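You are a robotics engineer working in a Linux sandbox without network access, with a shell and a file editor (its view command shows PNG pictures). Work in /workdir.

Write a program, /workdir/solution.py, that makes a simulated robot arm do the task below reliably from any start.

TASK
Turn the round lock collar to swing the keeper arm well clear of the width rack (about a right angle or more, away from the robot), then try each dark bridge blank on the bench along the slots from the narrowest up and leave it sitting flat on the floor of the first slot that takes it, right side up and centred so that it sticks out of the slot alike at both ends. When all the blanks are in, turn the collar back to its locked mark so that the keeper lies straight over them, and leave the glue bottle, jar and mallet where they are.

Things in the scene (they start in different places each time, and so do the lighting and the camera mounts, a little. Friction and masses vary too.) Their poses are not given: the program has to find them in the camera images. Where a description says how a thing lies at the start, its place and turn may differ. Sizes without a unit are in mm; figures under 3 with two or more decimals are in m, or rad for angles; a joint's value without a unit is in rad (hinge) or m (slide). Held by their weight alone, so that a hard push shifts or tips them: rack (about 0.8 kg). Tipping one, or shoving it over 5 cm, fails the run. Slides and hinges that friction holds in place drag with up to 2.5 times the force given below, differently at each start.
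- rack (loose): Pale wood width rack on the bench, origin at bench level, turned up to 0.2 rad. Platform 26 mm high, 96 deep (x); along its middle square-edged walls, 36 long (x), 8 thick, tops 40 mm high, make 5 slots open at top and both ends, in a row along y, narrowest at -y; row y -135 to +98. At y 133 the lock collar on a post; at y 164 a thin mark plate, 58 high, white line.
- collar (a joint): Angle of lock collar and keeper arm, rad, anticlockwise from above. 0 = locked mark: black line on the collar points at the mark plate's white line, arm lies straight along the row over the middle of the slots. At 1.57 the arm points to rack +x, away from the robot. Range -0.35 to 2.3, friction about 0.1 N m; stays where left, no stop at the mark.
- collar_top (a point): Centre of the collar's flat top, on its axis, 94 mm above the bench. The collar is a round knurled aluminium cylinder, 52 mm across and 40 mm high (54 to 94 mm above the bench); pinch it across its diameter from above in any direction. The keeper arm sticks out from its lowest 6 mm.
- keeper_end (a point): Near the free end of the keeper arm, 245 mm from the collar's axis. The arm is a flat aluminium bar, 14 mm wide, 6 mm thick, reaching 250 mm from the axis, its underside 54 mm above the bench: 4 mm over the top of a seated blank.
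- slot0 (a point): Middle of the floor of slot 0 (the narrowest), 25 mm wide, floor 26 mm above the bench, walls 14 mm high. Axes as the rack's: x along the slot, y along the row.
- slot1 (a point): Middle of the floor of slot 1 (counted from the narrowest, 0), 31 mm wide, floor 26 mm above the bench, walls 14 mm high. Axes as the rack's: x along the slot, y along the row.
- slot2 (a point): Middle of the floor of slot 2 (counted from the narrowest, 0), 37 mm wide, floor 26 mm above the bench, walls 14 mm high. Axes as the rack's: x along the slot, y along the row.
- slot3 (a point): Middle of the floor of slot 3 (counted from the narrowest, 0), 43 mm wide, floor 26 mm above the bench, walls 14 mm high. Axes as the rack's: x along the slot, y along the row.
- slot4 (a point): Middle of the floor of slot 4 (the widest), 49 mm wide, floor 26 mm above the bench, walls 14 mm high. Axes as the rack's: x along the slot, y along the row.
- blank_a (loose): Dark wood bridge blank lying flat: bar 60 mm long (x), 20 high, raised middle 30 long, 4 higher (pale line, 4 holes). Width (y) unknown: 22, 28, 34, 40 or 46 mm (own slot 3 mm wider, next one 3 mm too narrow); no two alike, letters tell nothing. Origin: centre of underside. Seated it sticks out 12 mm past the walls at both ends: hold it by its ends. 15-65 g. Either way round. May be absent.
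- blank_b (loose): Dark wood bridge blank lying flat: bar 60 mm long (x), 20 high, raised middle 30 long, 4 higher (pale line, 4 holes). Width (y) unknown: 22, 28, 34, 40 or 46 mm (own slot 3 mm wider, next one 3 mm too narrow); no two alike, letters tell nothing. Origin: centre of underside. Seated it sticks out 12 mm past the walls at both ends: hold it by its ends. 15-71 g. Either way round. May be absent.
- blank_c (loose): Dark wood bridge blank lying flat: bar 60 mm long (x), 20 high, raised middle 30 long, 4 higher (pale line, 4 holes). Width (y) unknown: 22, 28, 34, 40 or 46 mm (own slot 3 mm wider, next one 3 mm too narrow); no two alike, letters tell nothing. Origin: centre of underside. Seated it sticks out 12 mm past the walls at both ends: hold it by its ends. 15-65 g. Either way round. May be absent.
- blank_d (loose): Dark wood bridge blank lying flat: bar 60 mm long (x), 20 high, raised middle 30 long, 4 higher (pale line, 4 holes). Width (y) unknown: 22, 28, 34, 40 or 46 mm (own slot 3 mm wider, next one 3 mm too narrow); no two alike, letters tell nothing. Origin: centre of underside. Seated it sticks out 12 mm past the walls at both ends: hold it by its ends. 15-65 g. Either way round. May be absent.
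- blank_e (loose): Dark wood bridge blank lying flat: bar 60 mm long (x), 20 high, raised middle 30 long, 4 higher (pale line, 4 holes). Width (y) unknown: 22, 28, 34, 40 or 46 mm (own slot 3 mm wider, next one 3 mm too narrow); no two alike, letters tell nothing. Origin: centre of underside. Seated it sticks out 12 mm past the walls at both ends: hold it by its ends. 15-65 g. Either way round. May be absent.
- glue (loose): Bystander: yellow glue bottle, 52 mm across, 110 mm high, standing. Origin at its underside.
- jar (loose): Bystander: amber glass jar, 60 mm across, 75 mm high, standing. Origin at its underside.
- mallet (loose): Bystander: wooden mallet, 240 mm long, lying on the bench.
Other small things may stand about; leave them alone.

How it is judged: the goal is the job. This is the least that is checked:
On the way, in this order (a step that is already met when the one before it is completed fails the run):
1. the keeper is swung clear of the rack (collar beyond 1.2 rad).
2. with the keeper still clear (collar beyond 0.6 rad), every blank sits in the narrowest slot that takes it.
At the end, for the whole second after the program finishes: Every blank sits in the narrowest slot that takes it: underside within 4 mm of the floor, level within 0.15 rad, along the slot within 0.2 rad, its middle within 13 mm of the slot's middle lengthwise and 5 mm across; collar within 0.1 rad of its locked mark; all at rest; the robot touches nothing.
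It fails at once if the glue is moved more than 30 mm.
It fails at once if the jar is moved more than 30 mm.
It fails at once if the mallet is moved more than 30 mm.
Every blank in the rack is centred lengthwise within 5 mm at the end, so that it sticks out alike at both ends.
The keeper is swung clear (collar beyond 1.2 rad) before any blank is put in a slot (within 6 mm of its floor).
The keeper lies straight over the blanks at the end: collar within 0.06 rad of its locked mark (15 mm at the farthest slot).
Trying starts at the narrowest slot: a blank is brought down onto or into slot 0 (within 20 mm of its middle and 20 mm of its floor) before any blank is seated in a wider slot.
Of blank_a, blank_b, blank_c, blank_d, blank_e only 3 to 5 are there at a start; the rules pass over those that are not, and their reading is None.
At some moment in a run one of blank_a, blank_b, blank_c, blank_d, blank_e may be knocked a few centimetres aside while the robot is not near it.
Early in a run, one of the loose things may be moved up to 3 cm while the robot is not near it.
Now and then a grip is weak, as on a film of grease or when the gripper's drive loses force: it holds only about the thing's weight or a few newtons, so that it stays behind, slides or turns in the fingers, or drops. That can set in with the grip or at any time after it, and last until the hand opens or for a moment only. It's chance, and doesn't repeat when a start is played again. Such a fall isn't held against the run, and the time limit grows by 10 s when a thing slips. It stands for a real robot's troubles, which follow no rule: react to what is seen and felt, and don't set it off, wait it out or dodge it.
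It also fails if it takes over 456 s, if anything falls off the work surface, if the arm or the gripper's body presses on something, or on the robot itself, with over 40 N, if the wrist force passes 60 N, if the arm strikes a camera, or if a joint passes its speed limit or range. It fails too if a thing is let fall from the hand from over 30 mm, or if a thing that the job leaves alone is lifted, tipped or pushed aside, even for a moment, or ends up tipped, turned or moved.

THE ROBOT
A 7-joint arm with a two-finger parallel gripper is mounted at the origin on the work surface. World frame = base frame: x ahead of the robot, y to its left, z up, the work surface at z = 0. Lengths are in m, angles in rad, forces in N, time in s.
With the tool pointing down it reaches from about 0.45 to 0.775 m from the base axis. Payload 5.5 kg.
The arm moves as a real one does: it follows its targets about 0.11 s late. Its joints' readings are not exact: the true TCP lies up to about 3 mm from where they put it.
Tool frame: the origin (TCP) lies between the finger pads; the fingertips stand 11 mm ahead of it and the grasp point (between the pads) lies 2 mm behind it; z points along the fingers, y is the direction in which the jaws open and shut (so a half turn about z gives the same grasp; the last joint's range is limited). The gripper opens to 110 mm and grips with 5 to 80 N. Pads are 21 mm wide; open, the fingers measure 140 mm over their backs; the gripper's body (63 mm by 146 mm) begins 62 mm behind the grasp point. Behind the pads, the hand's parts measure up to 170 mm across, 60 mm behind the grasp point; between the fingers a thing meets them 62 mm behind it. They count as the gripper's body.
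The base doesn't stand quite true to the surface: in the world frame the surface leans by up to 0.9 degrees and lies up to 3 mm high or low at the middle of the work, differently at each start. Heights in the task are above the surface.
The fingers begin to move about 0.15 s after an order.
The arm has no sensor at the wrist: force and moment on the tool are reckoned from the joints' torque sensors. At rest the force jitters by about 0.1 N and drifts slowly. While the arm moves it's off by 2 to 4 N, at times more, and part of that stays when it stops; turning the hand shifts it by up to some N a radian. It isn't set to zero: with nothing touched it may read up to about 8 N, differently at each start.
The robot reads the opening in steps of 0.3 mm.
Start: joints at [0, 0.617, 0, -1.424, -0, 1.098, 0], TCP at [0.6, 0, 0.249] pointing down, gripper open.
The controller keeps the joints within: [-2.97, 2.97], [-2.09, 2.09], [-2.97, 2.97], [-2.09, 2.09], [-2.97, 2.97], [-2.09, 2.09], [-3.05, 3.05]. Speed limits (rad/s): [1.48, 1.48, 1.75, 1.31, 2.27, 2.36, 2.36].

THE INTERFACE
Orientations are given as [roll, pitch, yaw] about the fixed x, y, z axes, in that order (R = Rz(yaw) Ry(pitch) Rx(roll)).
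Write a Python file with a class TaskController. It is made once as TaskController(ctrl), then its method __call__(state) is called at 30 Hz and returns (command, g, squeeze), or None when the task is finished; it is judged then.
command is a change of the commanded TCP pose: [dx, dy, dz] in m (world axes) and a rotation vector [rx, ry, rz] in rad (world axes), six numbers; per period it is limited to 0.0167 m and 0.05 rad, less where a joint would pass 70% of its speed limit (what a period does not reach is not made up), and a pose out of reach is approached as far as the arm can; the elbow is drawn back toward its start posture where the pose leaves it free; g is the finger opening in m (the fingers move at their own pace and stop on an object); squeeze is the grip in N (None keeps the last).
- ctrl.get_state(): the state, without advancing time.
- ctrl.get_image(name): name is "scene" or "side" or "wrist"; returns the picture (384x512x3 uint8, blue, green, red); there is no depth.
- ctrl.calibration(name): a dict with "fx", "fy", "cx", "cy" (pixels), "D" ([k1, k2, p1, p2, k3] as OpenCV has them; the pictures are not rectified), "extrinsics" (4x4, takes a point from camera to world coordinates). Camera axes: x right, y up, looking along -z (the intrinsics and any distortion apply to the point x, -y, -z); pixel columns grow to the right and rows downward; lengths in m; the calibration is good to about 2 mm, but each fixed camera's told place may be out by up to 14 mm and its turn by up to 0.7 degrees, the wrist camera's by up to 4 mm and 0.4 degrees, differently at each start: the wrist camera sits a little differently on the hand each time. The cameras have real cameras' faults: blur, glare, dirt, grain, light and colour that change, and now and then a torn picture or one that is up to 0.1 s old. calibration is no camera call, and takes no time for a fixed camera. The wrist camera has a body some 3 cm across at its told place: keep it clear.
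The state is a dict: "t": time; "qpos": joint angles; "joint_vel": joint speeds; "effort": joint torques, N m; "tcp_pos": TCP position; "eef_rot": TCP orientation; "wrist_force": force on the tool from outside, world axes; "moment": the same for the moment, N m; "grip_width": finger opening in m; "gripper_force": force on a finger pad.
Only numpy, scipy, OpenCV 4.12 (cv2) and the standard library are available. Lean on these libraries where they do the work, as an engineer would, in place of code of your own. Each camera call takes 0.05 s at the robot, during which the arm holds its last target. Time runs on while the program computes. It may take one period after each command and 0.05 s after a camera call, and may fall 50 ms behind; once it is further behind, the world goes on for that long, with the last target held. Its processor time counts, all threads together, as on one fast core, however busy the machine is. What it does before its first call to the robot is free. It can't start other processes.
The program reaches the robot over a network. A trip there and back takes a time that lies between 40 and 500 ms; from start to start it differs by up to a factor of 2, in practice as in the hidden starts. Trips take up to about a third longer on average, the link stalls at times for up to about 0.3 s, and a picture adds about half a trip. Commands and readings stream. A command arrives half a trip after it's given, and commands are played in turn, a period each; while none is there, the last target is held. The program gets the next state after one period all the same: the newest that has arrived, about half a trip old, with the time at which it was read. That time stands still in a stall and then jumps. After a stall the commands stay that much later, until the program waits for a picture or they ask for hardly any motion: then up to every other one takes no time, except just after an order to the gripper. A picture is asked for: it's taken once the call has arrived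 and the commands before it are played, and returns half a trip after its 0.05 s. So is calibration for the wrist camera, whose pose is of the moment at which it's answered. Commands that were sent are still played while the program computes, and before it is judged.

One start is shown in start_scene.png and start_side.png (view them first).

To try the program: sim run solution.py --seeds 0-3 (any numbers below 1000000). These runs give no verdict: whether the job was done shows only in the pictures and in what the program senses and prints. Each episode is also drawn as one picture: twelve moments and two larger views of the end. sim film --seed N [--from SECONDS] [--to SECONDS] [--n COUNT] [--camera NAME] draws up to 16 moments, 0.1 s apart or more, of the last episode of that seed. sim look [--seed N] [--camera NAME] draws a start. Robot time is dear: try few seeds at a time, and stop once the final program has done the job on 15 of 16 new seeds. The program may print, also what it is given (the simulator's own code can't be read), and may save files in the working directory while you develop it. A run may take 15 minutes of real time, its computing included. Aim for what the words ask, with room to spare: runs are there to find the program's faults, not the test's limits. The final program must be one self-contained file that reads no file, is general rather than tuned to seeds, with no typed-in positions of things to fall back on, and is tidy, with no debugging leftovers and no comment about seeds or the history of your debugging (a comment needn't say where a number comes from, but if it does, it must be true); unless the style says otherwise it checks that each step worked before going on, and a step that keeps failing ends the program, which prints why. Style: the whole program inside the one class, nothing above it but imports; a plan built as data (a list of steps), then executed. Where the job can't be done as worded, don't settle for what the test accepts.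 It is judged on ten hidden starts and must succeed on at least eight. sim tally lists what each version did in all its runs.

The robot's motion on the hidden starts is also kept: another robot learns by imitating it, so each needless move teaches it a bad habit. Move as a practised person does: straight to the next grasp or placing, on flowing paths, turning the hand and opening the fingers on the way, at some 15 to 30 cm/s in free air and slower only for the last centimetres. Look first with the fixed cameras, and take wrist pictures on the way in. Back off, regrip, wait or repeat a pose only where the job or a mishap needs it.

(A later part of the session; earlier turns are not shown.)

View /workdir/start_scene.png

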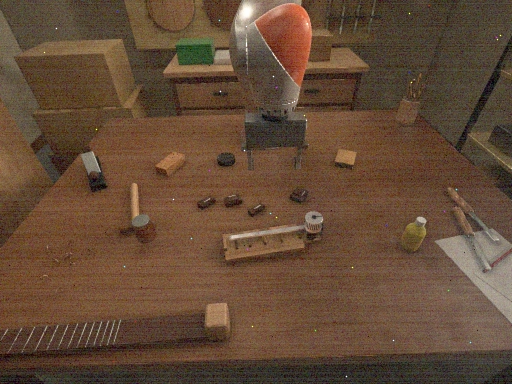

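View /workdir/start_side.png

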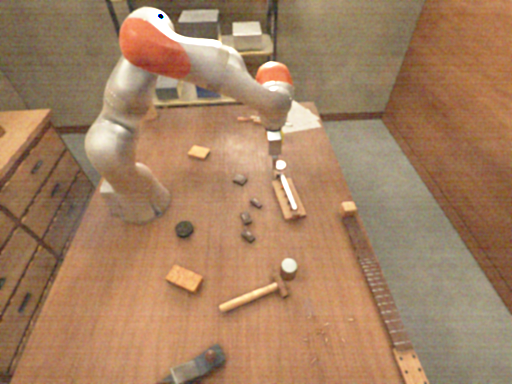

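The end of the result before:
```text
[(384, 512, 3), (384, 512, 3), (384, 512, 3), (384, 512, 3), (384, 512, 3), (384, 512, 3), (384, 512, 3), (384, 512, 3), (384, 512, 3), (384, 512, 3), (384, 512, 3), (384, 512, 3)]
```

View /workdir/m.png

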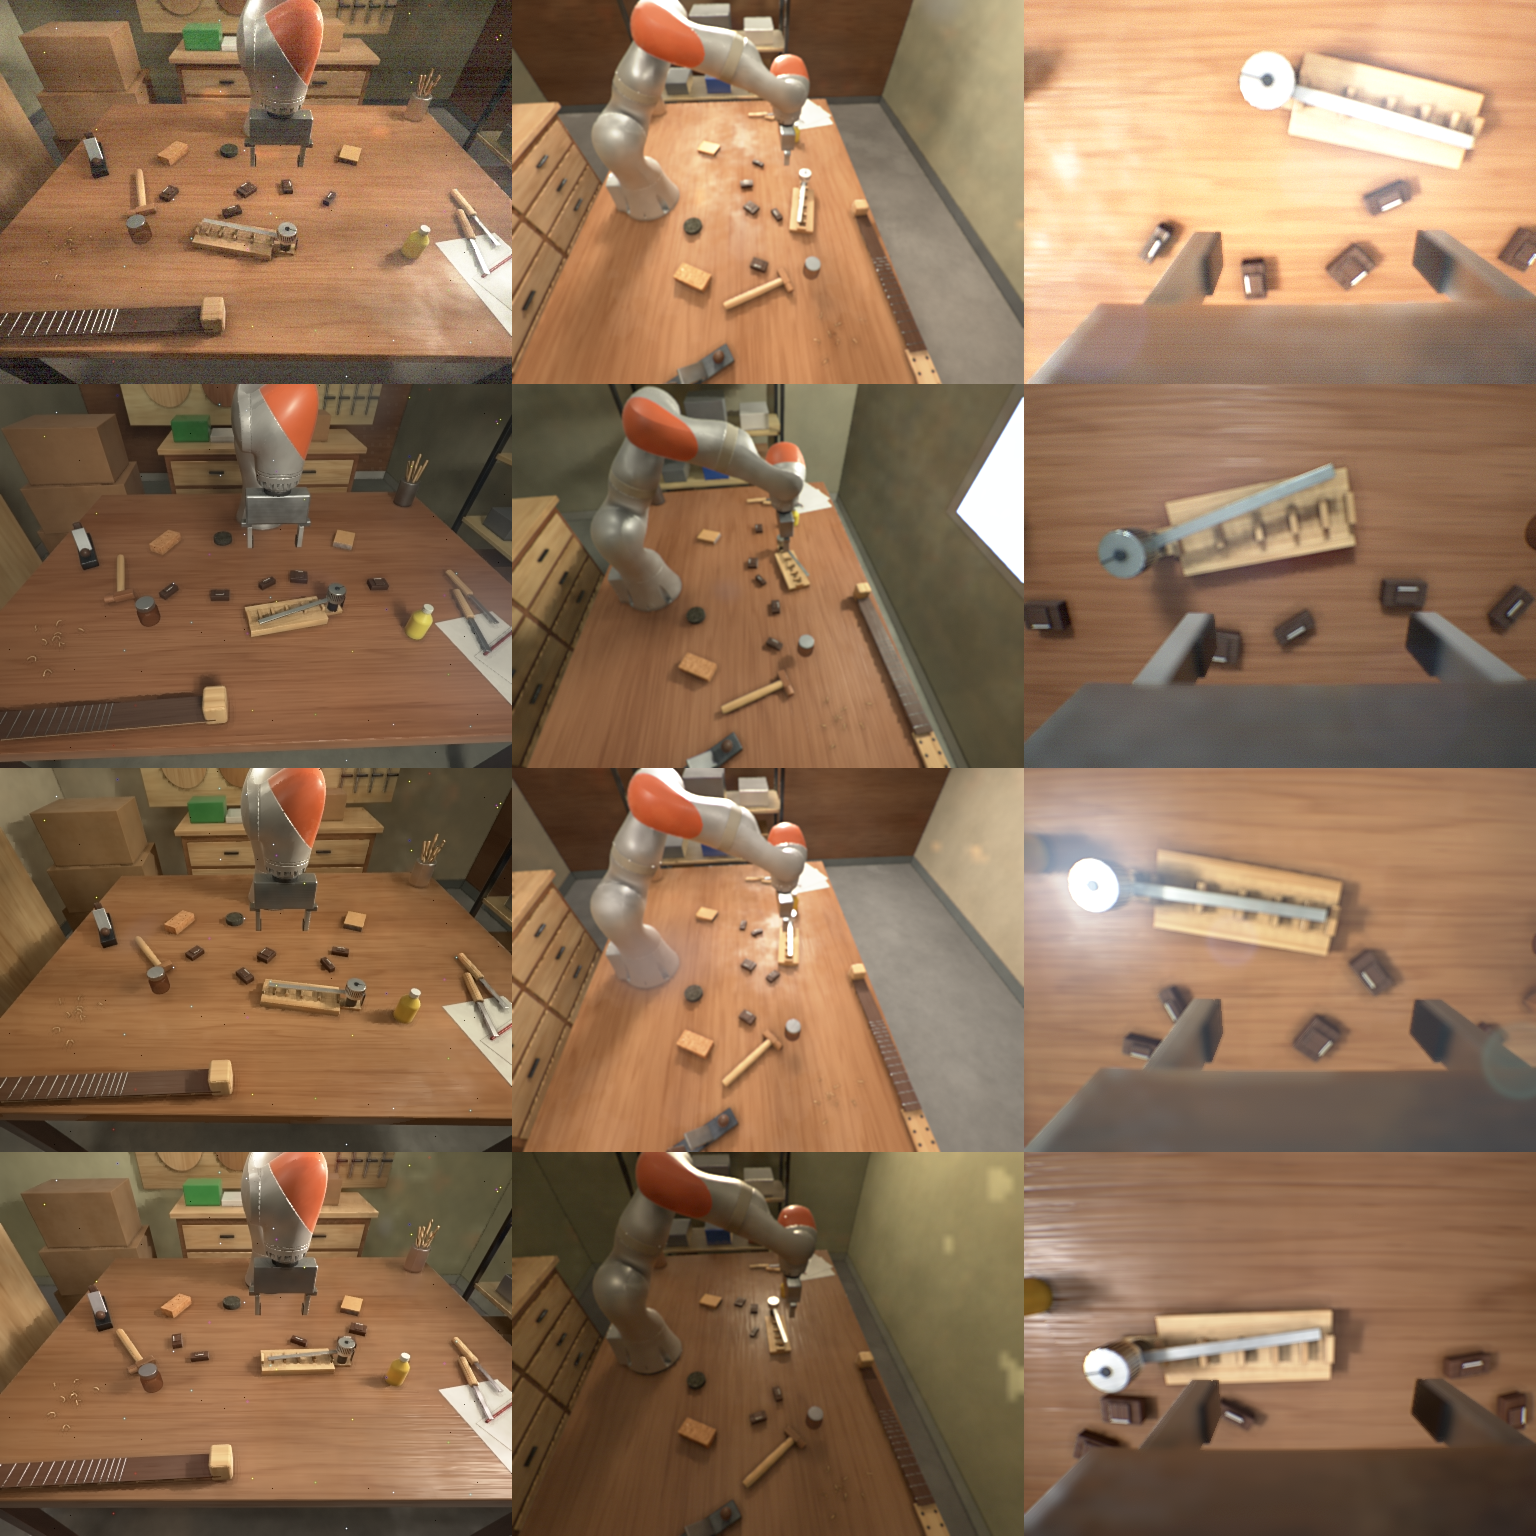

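```bash
cd /workdir; mkdir -p data; cat > probe.py <<'E'
import numpy as np, pickle, time, os
class TaskController:
    def __init__(s,c): s.c=c
    def __call__(s,st):
        c=s.c; d={'state':st}
        for n in ('scene','side','wrist'):
            t0=c.get_state()['t']
            d[n]=(c.get_image(n),c.calibration(n)); print(n,t0,c.get_state()['t'])
        d['state2']=c.get_state()
        k=len(os.listdir('data'))
        pickle.dump(d,open(f'data/start_{time.time():.3f}.pk','wb'))
        np.set_printoptions(precision=4,suppress=True)
        if k<2:
            print(st)
            for n in ('scene','side','wrist'): print(d[n][1])
        return None
E
time sim run probe.py --seeds 0-1; ls -la data pics
```

```text
seed 0: ran (2.75 s)
  peaks (forces smoothed over 0.04 s; joint_speed as a share of its limit): {'wrist_N': 0.02, 'joint_speed': 0.0}
  printed:
    scene 0.0 0.2667
    side 0.2667 0.6833
    wrist 0.6833 1.325
    {'t': 0.0, 'qpos': array([-0.    ,  0.6173,  0.    , -1.4244,  0.    ,  1.0983,  0.    ]), 'joint_vel': array([-0.001 , -0.0005, -0.0009,  0.0001,  0.0007,  0.0016,  0.0002]), 'effort': array([ -1.8788, -61.8562,  -2.1381,  24.9244,  -1.3491,   0.648 ,
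             0.0853]), 'tcp_pos': array([0.6   , 0.    , 0.2485]), 'eef_rot': array([3.1416, 0.0016, 3.1416]), 'wrist_force': array([ 2.0541,  2.1528, -3.4914]), 'moment': array([ 0.5285, -0.3966,  0.0656]), 'gripper_force': 0.0, 'grip_width': 0.110484}
    {'fx': 280.0586666666667, 'fy': 280.0586666666667, 'cx': 254.54000000000002, 'cy': 192.07066666666665, 'D': array([0., 0., 0., 0., 0.]), 'extrinsics': array([[-0.0054, -0.6699,  0.7424,  1.2006],
           [ 0.9998, -0.018 , -0.0091, -0.0676],
           [ 0.0195,  0.7422,  0.6698,  0.6949],
           [ 0.    ,  0.    ,  0.    ,  1.    ]])}
    {'fx': 265.8285714285714, 'fy': 265.8285714285714, 'cx': 259.6142857142857, 'cy': 192.64285714285714, 'D': array([-0.0238,  0.    ,  0.    ,  0.    ,  0.    ]), 'extrinsics': array([[ 0.9973,  0.0549, -0.048 ,  0.4835],
           [-0.0729,  0.7354, -0.6737, -0.8368],
           [-0.0017,  0.6754,  0.7375,  0.9201],
           [ 0.    ,  0.    ,  0.    ,  1.    ]])}
    {'fx': 266.9866666666667, 'fy': 270.7733333333333, 'cx': 255.5, 'cy': 191.5, 'D': array([-0.0428, -0.001 ,  0.    ,  0.    ,  0.    ]), 'extrinsics': array([[-0.0001,  0.9626,  0.2709,  0.6684],
           [-1.    , -0.0003,  0.0007,  0.0208],
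           [ 0.0007, -0.2709,  0.9626,  0.3762],
           [ 0.    ,  0.    ,  0.    ,  1.    ]])}
seed 1: ran (3.04 s)
  peaks (forces smoothed over 0.04 s; joint_speed as a share of its limit): {'wrist_N': 0.04, 'joint_speed': 0.0}
  printed:
    scene 0.0 0.35
    side 0.35 0.775
    wrist 0.775 1.6
    {'t': 0.0, 'qpos': array([ 0.    ,  0.6173,  0.    , -1.4244,  0.    ,  1.0983, -0.    ]), 'joint_vel': array([-0.0012, -0.0002,  0.0015,  0.0012,  0.0009,  0.0016,  0.0003]), 'effort': array([  1.7663, -60.134 ,   0.9281,  25.2409,  -0.0315,   0.0083,
             0.2884]), 'tcp_pos': array([0.6   , 0.    , 0.2485]), 'eef_rot': array([ 3.1416,  0.0016, -3.1416]), 'wrist_force': array([-0.1754, -3.3323, -0.9348]), 'moment': array([-0.1057, -0.0754,  0.272 ]), 'gripper_force': 0.0, 'grip_width': 0.110484}
    {'fx': 280.0586666666667, 'fy': 280.0586666666667, 'cx': 254.54000000000002, 'cy': 192.07066666666665, 'D': array([0., 0., 0., 0., 0.]), 'extrinsics': array([[ 0.0349, -0.6427,  0.7653,  1.2146],
           [ 0.9993,  0.0149, -0.0331, -0.0804],
           [ 0.0099,  0.766 ,  0.6428,  0.6379],
           [ 0.    ,  0.    ,  0.    ,  1.    ]])}
    {'fx': 265.8285714285714, 'fy': 265.8285714285714, 'cx': 259.6142857142857, 'cy': 192.64285714285714, 'D': array([-0.0238,  0.    ,  0.    ,  0.    ,  0.    ]), 'extrinsics': array([[ 0.9942,  0.0995, -0.0413,  0.4947],
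           [-0.1022,  0.7484, -0.6553, -0.8149],
           [-0.0343,  0.6557,  0.7542,  0.9403],
           [ 0.    ,  0.    ,  0.    ,  1.    ]])}
    {'fx': 266.9866666666667, 'fy': 270.7733333333333, 'cx': 255.5, 'cy': 191.5, 'D': array([-0.0428, -0.001 ,  0.    ,  0.    ,  0.    ]), 'extrinsics': array([[-0.0001,  0.9626,  0.2709,  0.6684],
           [-1.    , -0.0003,  0.0007,  0.0208],
           [ 0.0007, -0.2709,  0.9626,  0.3762],
           [ 0.    ,  0.    ,  0.    ,  1.    ]])}
2 run
data:
total 3472
drwxr-xr-x 2 agent agent    4096 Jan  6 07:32 .
drwxr-xr-x 4 agent agent    4096 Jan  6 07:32 ..
-rw-r--r-- 1 agent agent 1771825 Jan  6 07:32 start_1799220760.749.pk
-rw-r--r-- 1 agent agent 1771825 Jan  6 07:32 start_1799220761.153.pk

pics:
total 2820
drwxr-xr-x 2 agent agent   4096 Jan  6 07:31 .
drwxr-xr-x 4 agent agent   4096 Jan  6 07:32 ..
-rw-r--r-- 1 agent agent 385249 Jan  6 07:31 look_1.png
-rw-r--r-- 1 agent agent 206075 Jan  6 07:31 look_10.png
-rw-r--r-- 1 agent agent 219090 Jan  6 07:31 look_11.png
-rw-r--r-- 1 agent agent 176374 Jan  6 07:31 look_12.png
-rw-r--r-- 1 agent agent 227372 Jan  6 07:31 look_2.png
-rw-r--r-- 1 agent agent 313294 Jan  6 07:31 look_3.png
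-rw-r--r-- 1 agent agent 202040 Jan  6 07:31 look_4.png
-rw-r--r-- 1 agent agent 219320 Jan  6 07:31 look_5.png
-rw-r--r-- 1 agent agent 280118 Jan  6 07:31 look_6.png
-rw-r--r-- 1 agent agent 206650 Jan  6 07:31 look_7.png
-rw-r--r-- 1 agent agent 222902 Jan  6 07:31 look_8.png
-rw-r--r-- 1 agent agent 190190 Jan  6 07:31 look_9.png

real	0m2.792s
user	0m0.013s
sys	0m0.013s
```

```bash
cd /workdir; sim run probe.py --seeds 2-15 | grep -E "seed|wrist 0" | paste - - | cut -c1-80; cat > util.py <<'E'
import numpy as np, cv2, pickle, glob
def starts(): return [pickle.load(open(f,'rb')) for f in sorted(glob.glob('/workdir/data/start_*.pk'))]
def proj(cal,P):
    T=cal['extrinsics']; q=(P-T[:3,3])@T[:3,:3]; x=q[...,0]/-q[...,2]; y=q[...,1]/q[...,2]
    r=x*x+y*y; k=1+cal['D'][0]*r+cal['D'][1]*r*r
    return np.stack([cal['fx']*x*k+cal['cx'],cal['fy']*y*k+cal['cy']],-1)
def ortho(img,cal,z,res=.002):
    X,Y=np.meshgrid(np.arange(.85,.3,-res),np.arange(.5,-.5,-res),indexing='ij')
    uv=proj(cal,np.stack([X,Y,0*X+z],-1)).astype(np.float32)
    return cv2.remap(img,uv,None,cv2.INTER_CUBIC)
E
python3 -c "
from util import *
S=starts()
for j in range(3):
  cv2.imwrite(f'm{j}.png',np.vstack([np.hstack([ortho(*d[n],.02) for n in ('scene','side','wrist')]) for d in S[6*j:6*j+6]]))
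for d in S: print([(round(d[n][1]['fx'],1),d[n][1]['D'][:2]) for n in ('scene','side','wrist')], d['wrist'][1]['extrinsics'][:3,3].round(4))
"
```

View /workdir/m0.png

View /workdir/m1.png

View /workdir/m2.png

```text
seed 2: ran (3.34 s)	    wrist 0.9333 1.875
seed 3: ran (3.19 s)	    wrist 0.85 1.7417
seed 4: ran (3.16 s)	    wrist 0.9417 1.7083
seed 5: ran (3.14 s)	    wrist 0.9583 1.6917
seed 6: ran (2.68 s)	    wrist 0.6333 1.2833
seed 7: ran (3.88 s)	seed 8: ran (2.91 s)
    wrist 0.775 1.4917	seed 9: ran (3.18 s)
    wrist 0.925 1.6833	seed 10: ran (3.58 s)
seed 11: ran (3.47 s)	    wrist 0.9667 1.9917
seed 12: ran (3.12 s)	    wrist 0.8667 1.6833
seed 13: ran (3.43 s)	    wrist 0.8917 1.9417
seed 14: ran (3.59 s)	seed 15: ran (3.26 s)
    wrist 0.9167 1.8083	
[(280.1, array([0., 0.])), (265.8, array([-0.0238,  0.    ])), (267.0, array([-0.0428, -0.001 ]))] [0.6684 0.0208 0.3762]
[(280.1, array([0., 0.])), (265.8, array([-0.0238,  0.    ])), (267.0, array([-0.0428, -0.001 ]))] [0.6684 0.0208 0.3762]
[(280.1, array([0., 0.])), (265.8, array([-0.0238,  0.    ])), (267.0, array([-0.0428, -0.001 ]))] [0.6684 0.0208 0.3762]
[(280.1, array([0., 0.])), (265.8, array([-0.0238,  0.    ])), (267.0, array([-0.0428, -0.001 ]))] [0.6684 0.0208 0.3762]
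[(280.1, array([0., 0.])), (265.8, array([-0.0238,  0.    ])), (267.0, array([-0.0428, -0.001 ]))] [0.6684 0.0208 0.3762]
[(280.1, array([0., 0.])), (265.8, array([-0.0238,  0.    ])), (267.0, array([-0.0428, -0.001 ]))] [0.6684 0.0208 0.3762]
[(280.1, array([0., 0.])), (265.8, array([-0.0238,  0.    ])), (267.0, array([-0.0428, -0.001 ]))] [0.6684 0.0208 0.3762]
[(280.1, array([0., 0.])), (265.8, array([-0.0238,  0.    ])), (267.0, array([-0.0428, -0.001 ]))] [0.6684 0.0208 0.3762]
[(280.1, array([0., 0.])), (265.8, array([-0.0238,  0.    ])), (267.0, array([-0.0428, -0.001 ]))] [0.6684 0.0208 0.3762]
[(280.1, array([0., 0.])), (265.8, array([-0.0238,  0.    ])), (267.0, array([-0.0428, -0.001 ]))] [0.6684 0.0208 0.3762]
[(280.1, array([0., 0.])), (265.8, array([-0.0238,  0.    ])), (267.0, array([-0.0428, -0.001 ]))] [0.6684 0.0208 0.3762]
[(280.1, array([0., 0.])), (265.8, array([-0.0238,  0.    ])), (267.0, array([-0.0428, -0.001 ]))] [0.6684 0.0208 0.3762]
[(280.1, array([0., 0.])), (265.8, array([-0.0238,  0.    ])), (267.0, array([-0.0428, -0.001 ]))] [0.6684 0.0208 0.3762]
[(280.1, array([0., 0.])), (265.8, array([-0.0238,  0.    ])), (267.0, array([-0.0428, -0.001 ]))] [0.6684 0.0208 0.3762]
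[(280.1, array([0., 0.])), (265.8, array([-0.0238,  0.    ])), (267.0, array([-0.0428, -0.001 ]))] [0.6684 0.0208 0.3762]
[(280.1, array([0., 0.])), (265.8, array([-0.0238,  0.    ])), (267.0, array([-0.0428, -0.001 ]))] [0.6684 0.0208 0.3762]
```

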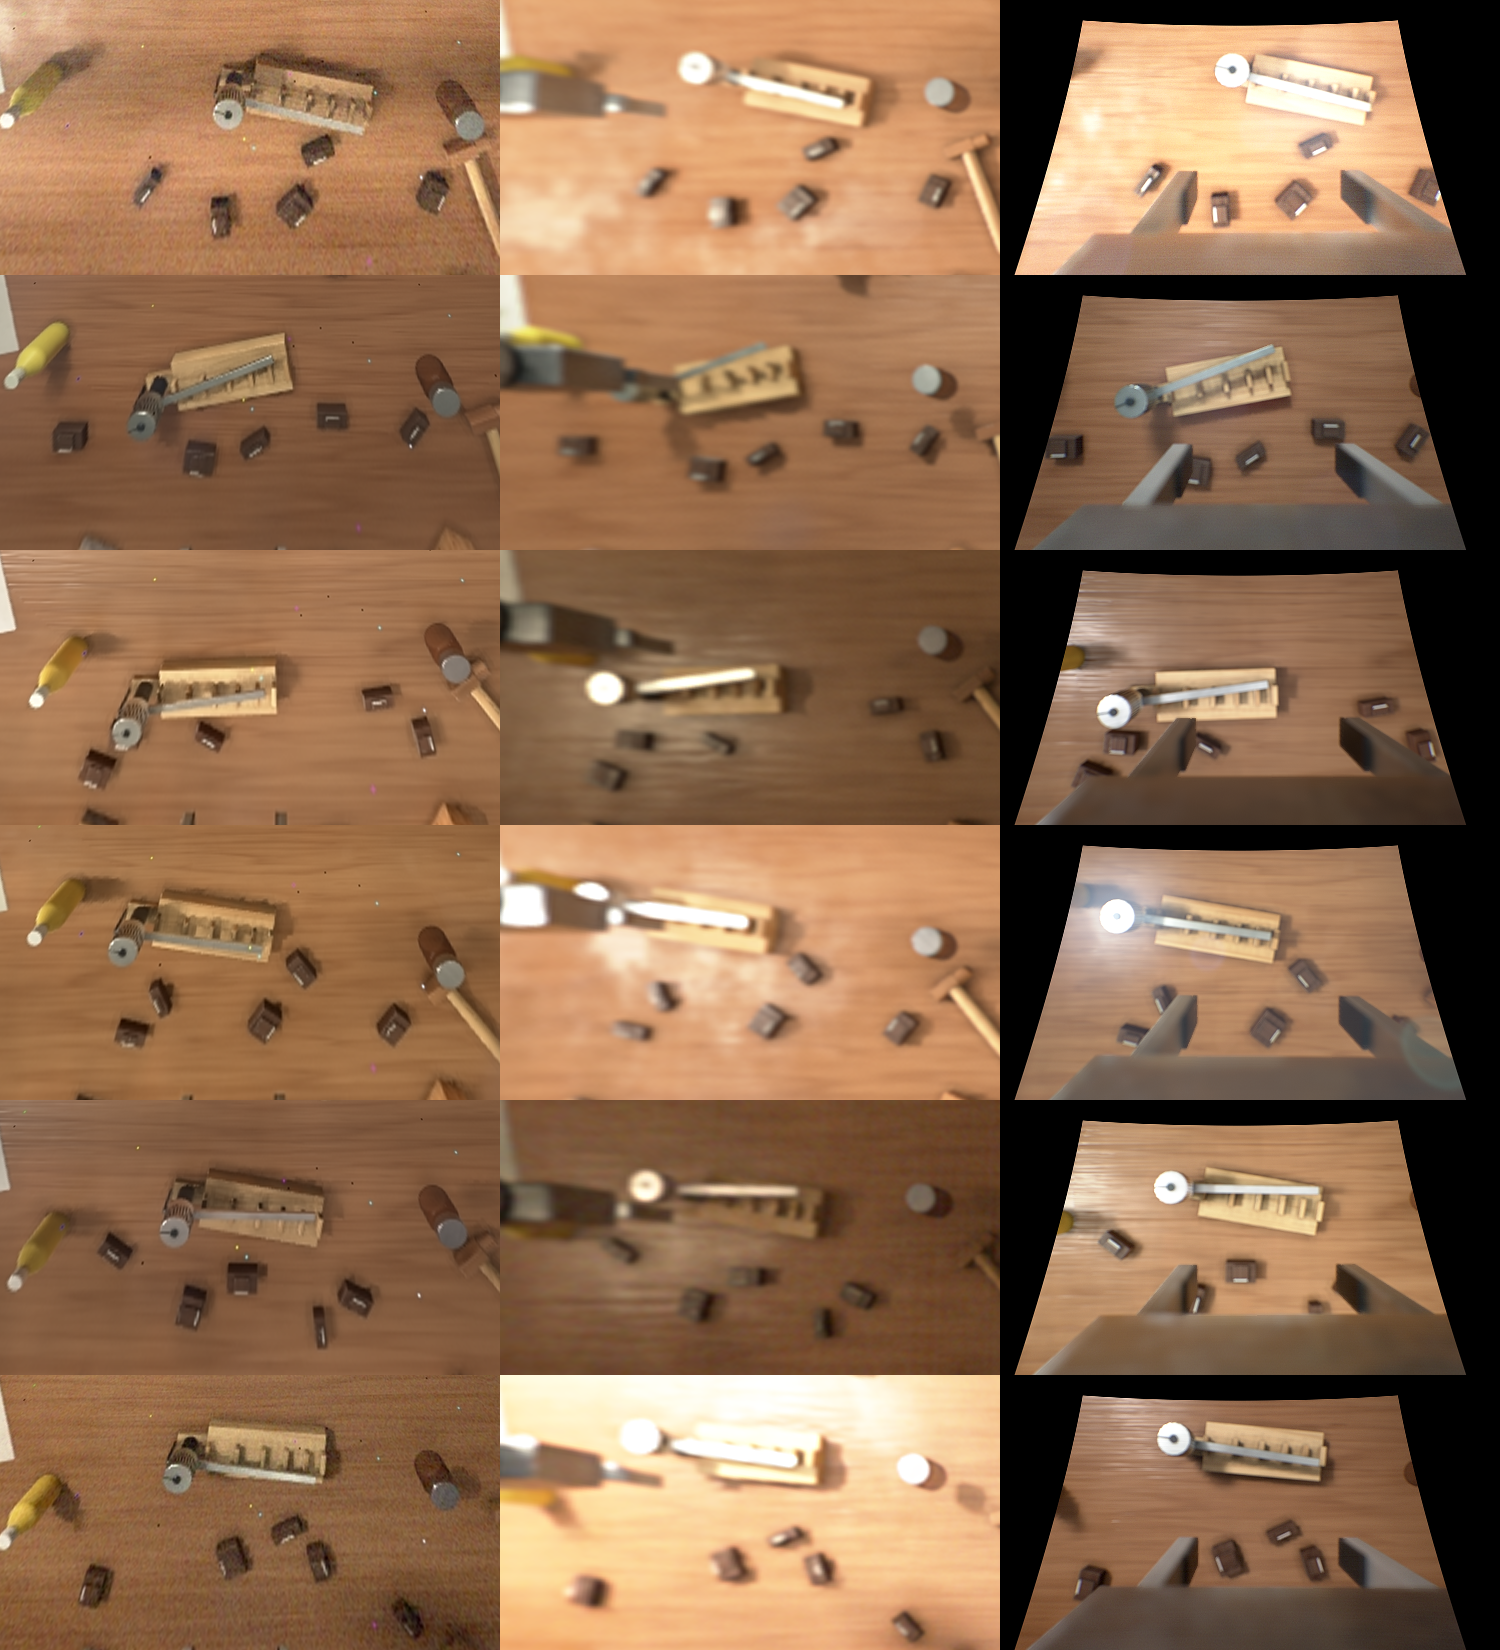

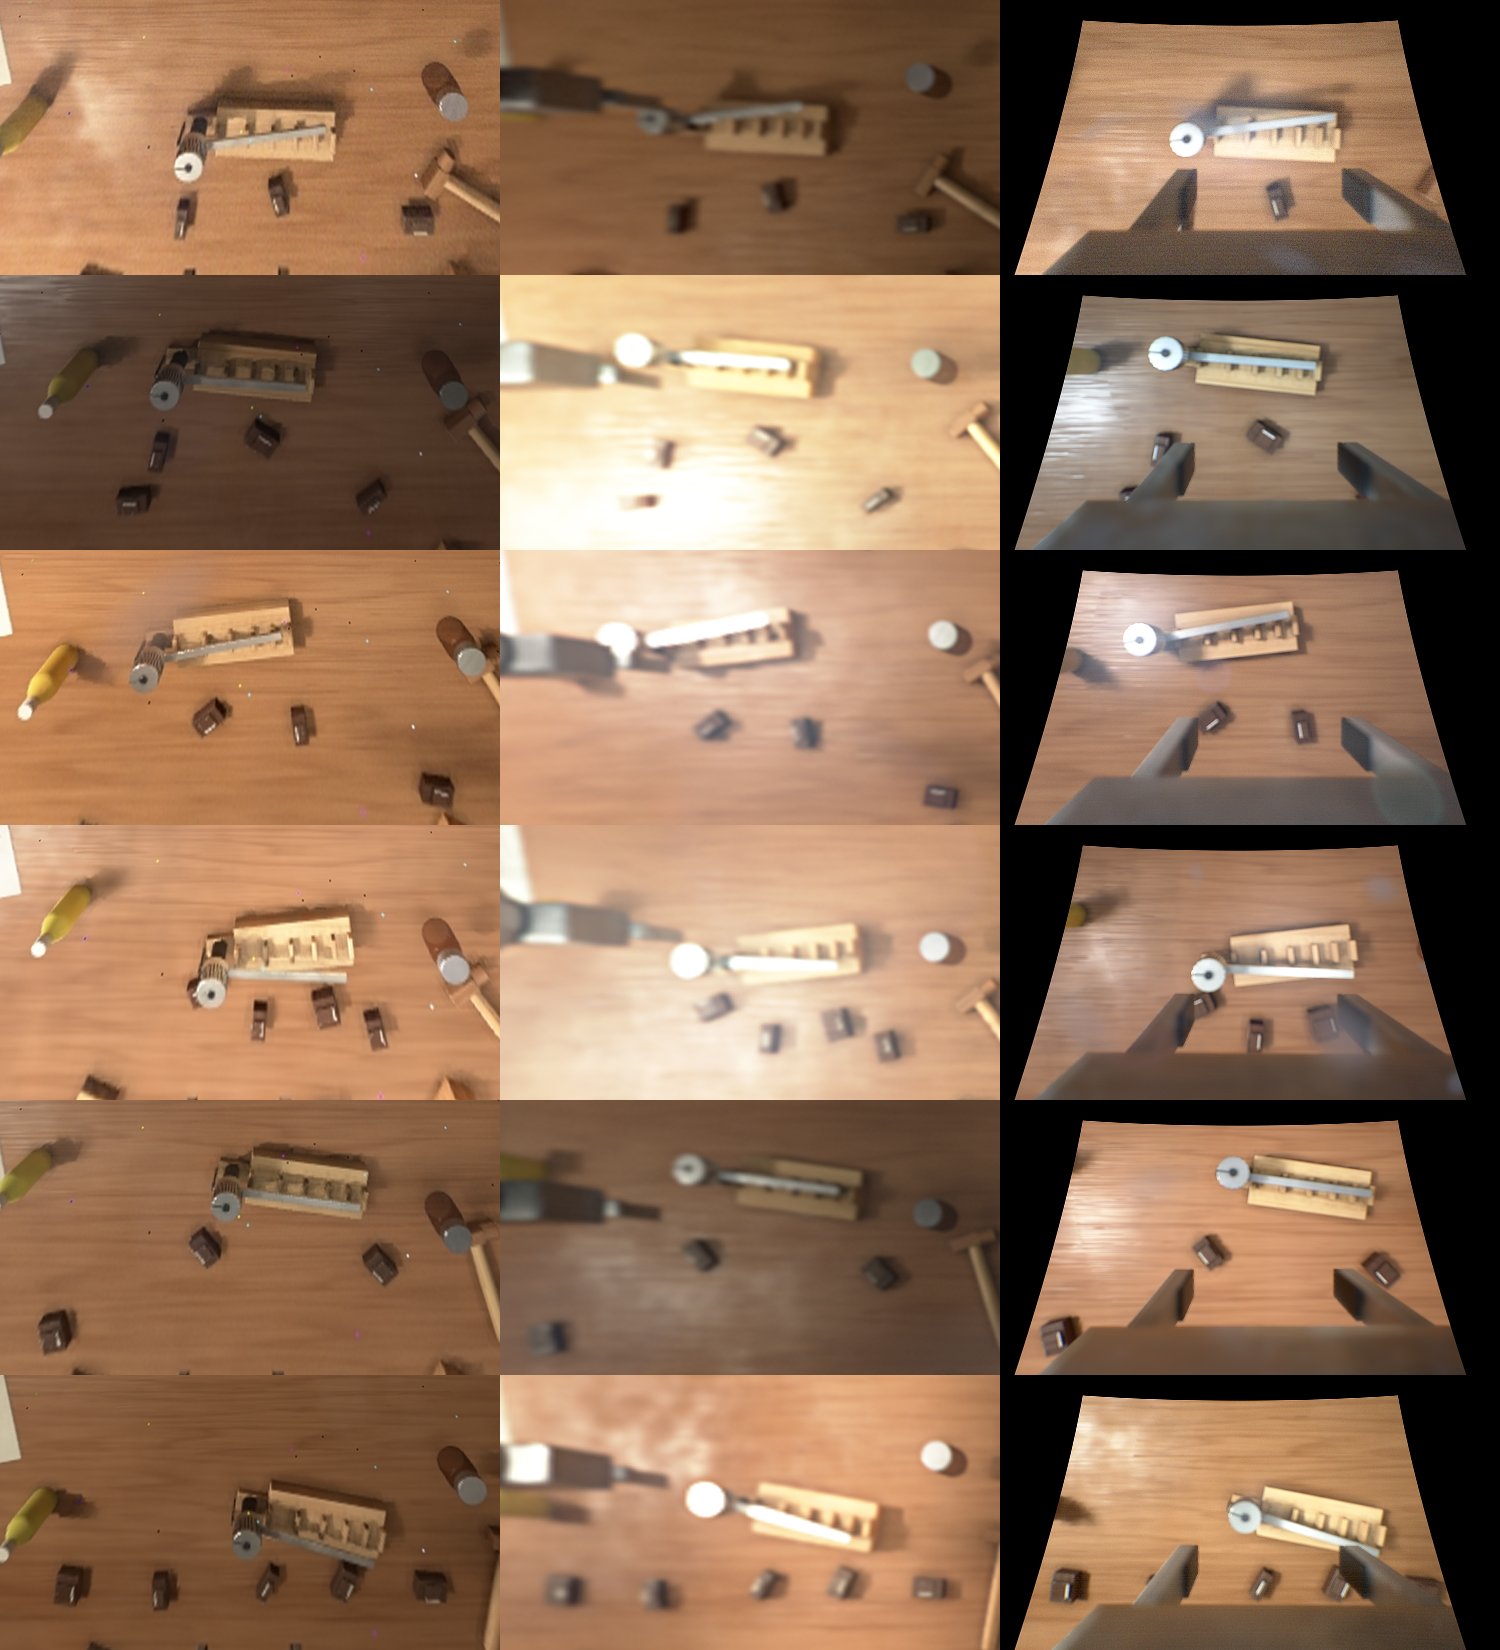

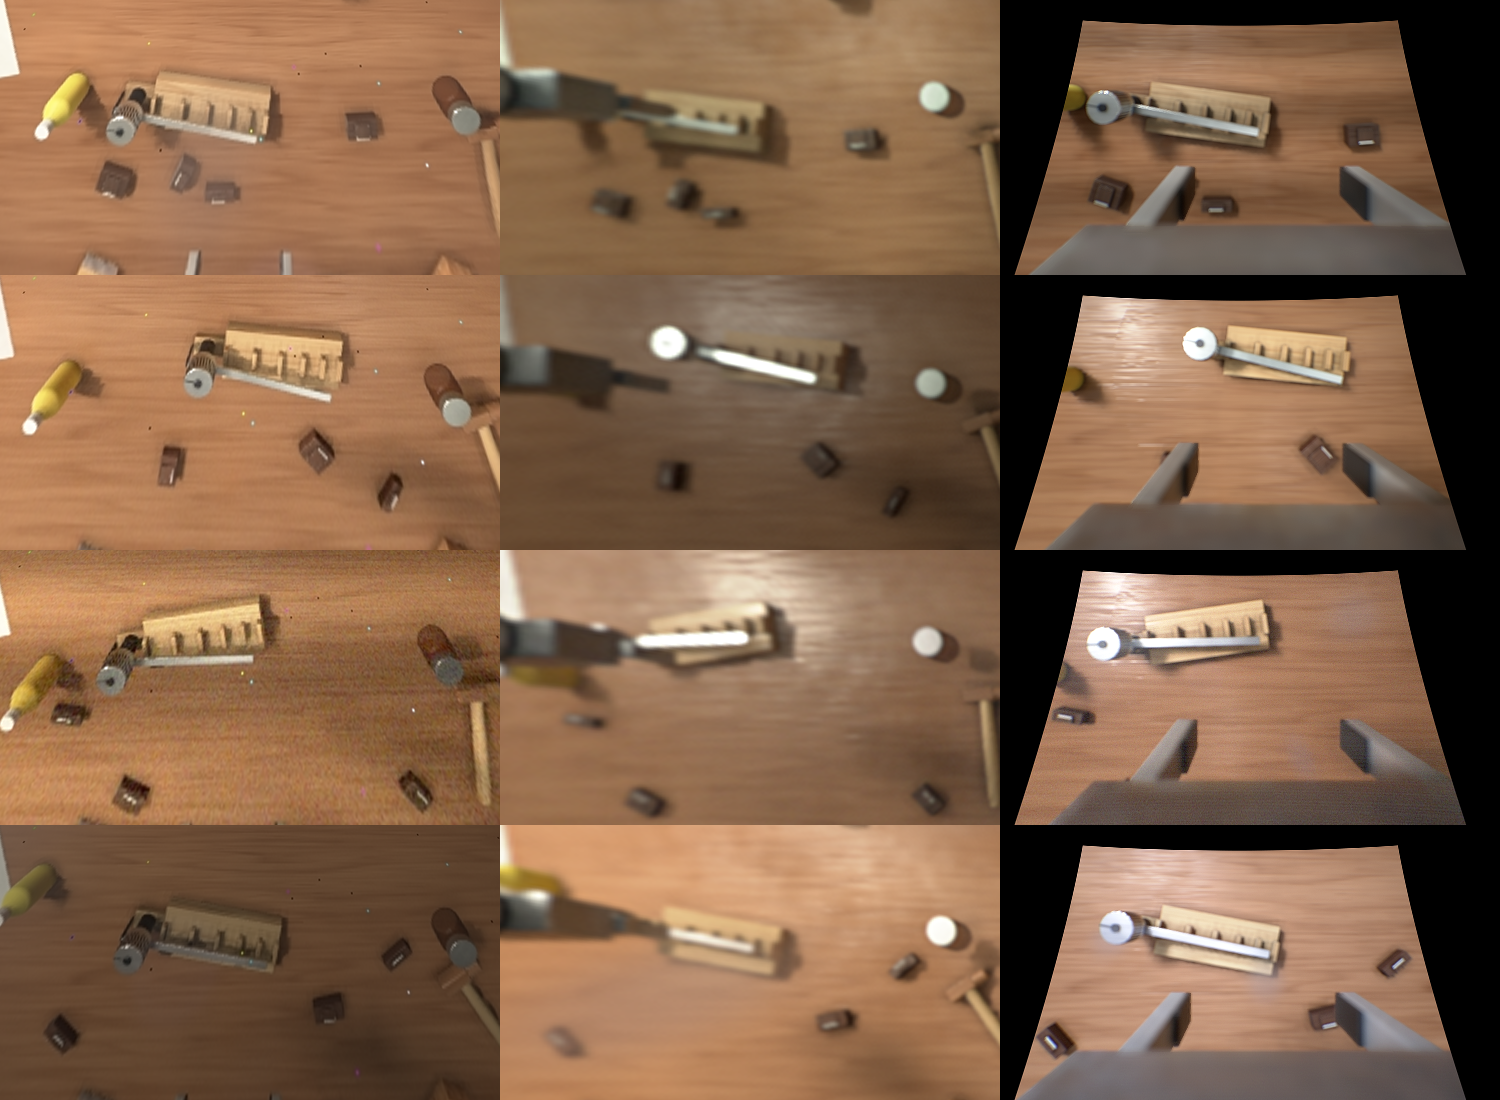

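```bash
cd /workdir; cat > probe2.py <<'E'
import numpy as np, pickle
from scipy.spatial.transform import Rotation as R
class TaskController:
    def __init__(s,c):
        s.c=c; s.gen=s.run(); s.log=[]; s.pics=[]; s.g=.11; s.f=30; s.tag=''
    def __call__(s,st):
        s.st=st
        try: d=next(s.gen)
        except StopIteration:
            pickle.dump((s.log,s.pics),open('data/probe2.pk','wb')); return None
        s.log.append((s.tag,s.p.copy(),st))
        return np.r_[d[:3],0,0,d[3]],s.g,s.f
    def go(s,q,v=.2):
        q=np.array(q,float); a=s.p.copy(); T=max(np.linalg.norm((q-a)[:3])/v,abs(q-a)[3]/.8,.2)*1.3
        n=int(T*30)
        for i in range(1,n+1):
            u=i/n; u=u*u*(3-2*u); p=a+(q-a)*u; d=p-s.p; s.p=p; yield d
    def wait(s,t):
        for i in range(int(t*30)): yield np.zeros(4)
    def pic(s,w=.3):
        yield from s.wait(w)
        im=s.c.get_image('wrist'); st=s.c.get_state(); s.pics.append((s.tag,im,st,s.c.calibration('wrist'),s.p.copy()))
    def run(s):
        s.p=np.r_[s.st['tcp_pos'],0]
        s.tag='start'; yield from s.pic()
        s.tag='collar'; s.g=.085
        yield from s.go([.614,.191,.14,.3]); yield from s.pic()
        yield from s.go([.614,.191,.083,.3]); s.g=.04; yield from s.wait(.8); yield from s.pic()
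        s.tag='turn';yield from s.go([.614,.191,.083,1.75]); yield from s.pic()
        s.g=.085; yield from s.wait(.6); yield from s.go([.614,.191,.14,1.75]); yield from s.pic()
        s.tag='blank';yield from s.go([.488,-.002,.13,.66]); yield from s.pic()
        yield from s.go([.488,-.002,.06,.66]); yield from s.pic()
        yield from s.go([.488,-.002,.016,.66],.1); s.g=.04; yield from s.wait(.8); yield from s.pic()
        s.tag='lift';yield from s.go([.488,-.002,.08,.66]); yield from s.pic()
        th=.175; sl=lambda y,z:[.637-y*np.sin(th),.06+y*np.cos(th),z,th+np.pi/2]
        s.tag='hover';yield from s.go(sl(-.1145,.075)); yield from s.pic()
        s.tag='press'; f0=s.st['wrist_force'][2]
        yield from s.go(sl(-.1145,.062)); yield from s.wait(.5); f0=s.st['wrist_force'][2]
        while s.st['wrist_force'][2]-f0<8 and s.p[2]>.04:
            s.p[2]-=.00015; yield np.array([0,0,-.00015,0])
        yield from s.pic(.5)
        s.tag='hover'
        yield from s.go(sl(-.1145,.07))
        yield from s.go(sl(-.0365,.07)); yield from s.pic()
        yield from s.go(sl(.0655,.07)); yield from s.pic()
        yield from s.go(sl(.0655,.044),.05); s.g=.08; yield from s.wait(.6); yield from s.pic()
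        yield from s.go(sl(.0655,.13)); yield from s.pic()
        yield from s.go(sl(-.08,.13)); yield from s.pic()
E
sim run probe2.py --seeds 1; python3 -c "
from util import *
log,pics=pickle.load(open('data/probe2.pk','rb'))
im=[p[1] for p in pics]; im+= [im[0]*0]*(-len(im)%3)
cv2.imwrite('m.png',np.vstack([np.hstack(im[i:i+3]) for i in range(0,len(im),3)]))
np.set_printoptions(precision=4,suppress=True,linewidth=200)
for t,i,st,c,p in pics: print(t,p,st['tcp_pos'],st['eef_rot'],st['wrist_force'].round(1),st['grip_width'],st['gripper_force'])
"
```

View /workdir/m.png

```text
seed 1: ran (41.87 s)
  peaks (forces smoothed over 0.04 s; joint_speed as a share of its limit): {'wrist_N': 8.05, 'joint_speed': 0.39}
seed 1 drawn, picture: /workdir/pics/film_17_1.png
1 run
start [0.6    0.     0.2485 0.    ] [0.6    0.     0.2485] [-3.1416  0.0016 -3.1416] [-0.2 -3.3 -0.8] 0.109926 0.0
collar [0.614 0.191 0.14  0.3  ] [0.614 0.191 0.14 ] [ 3.1416  0.0016 -2.8416] [-0.1 -1.2 -1.3] 0.085095 0.0
collar [0.614 0.191 0.083 0.3  ] [0.614  0.191  0.0831] [ 3.1415  0.0015 -2.8416] [-2.  -1.3  0.9] 0.051615 30.00266343355179
turn [0.614 0.191 0.083 1.75 ] [0.6138 0.1911 0.0831] [ 3.141   0.0017 -1.3916] [-2.   4.4  6.6] 0.051615 30.101746916770935
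turn [0.614 0.191 0.14  1.75 ] [0.614 0.191 0.14 ] [ 3.1416  0.0016 -1.3916] [ 1.8  3.8 -2.4] 0.085095 0.0
blank [ 0.488 -0.002  0.13   0.66 ] [ 0.488 -0.002  0.13 ] [-3.1416  0.0016 -2.4816] [ 2.1  1.2 -2.6] 0.085095 0.0
blank [ 0.488 -0.002  0.06   0.66 ] [ 0.488 -0.002  0.06 ] [-3.1416  0.0016 -2.4816] [ 1.2 -1.1 -1. ] 0.085095 0.0
blank [ 0.488 -0.002  0.016  0.66 ] [ 0.488 -0.002  0.016] [-3.1416  0.0016 -2.4816] [1.3 0.4 0.2] 0.059985000000000004 0.8025296498090029
lift [ 0.488 -0.002  0.08   0.66 ] [ 0.488 -0.002  0.08 ] [-3.1416  0.0016 -2.4816] [ 0.3 -1.4 -1.9] 0.039897 0.0
hover [ 0.6569 -0.0528  0.075   1.7458] [ 0.657  -0.0527  0.075 ] [-3.1416  0.0017 -1.3957] [-0.5  4.3  0. ] 0.039897 0.0
press [ 0.6569 -0.0528  0.04    1.7458] [ 0.6569 -0.0527  0.04  ] [-3.1416  0.0016 -1.3958] [ 1.8  3.5 -1.1] 0.039897 0.0
hover [0.6434 0.0241 0.07   1.7458] [0.6434 0.024  0.07  ] [ 3.1416  0.0016 -1.3957] [-0.9  3.2 -1.1] 0.039897 0.0
hover [0.6256 0.1245 0.07   1.7458] [0.6256 0.1245 0.07  ] [ 3.1416  0.0016 -1.3958] [-0.2  2.1 -1.4] 0.039897 0.0
hover [0.6256 0.1245 0.044  1.7458] [0.6256 0.1245 0.044 ] [-3.1416  0.0016 -1.3958] [0.  3.6 0.7] 0.080073 0.0
hover [0.6256 0.1245 0.13   1.7458] [0.6256 0.1245 0.13  ] [-3.1416  0.0016 -1.3958] [ 1.2  3.7 -2.1] 0.080073 0.0
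hover [ 0.6509 -0.0188  0.13    1.7458] [ 0.6509 -0.0188  0.13  ] [ 3.1416  0.0016 -1.3958] [-0.1  4.6 -1.7] 0.080073 0.0
```

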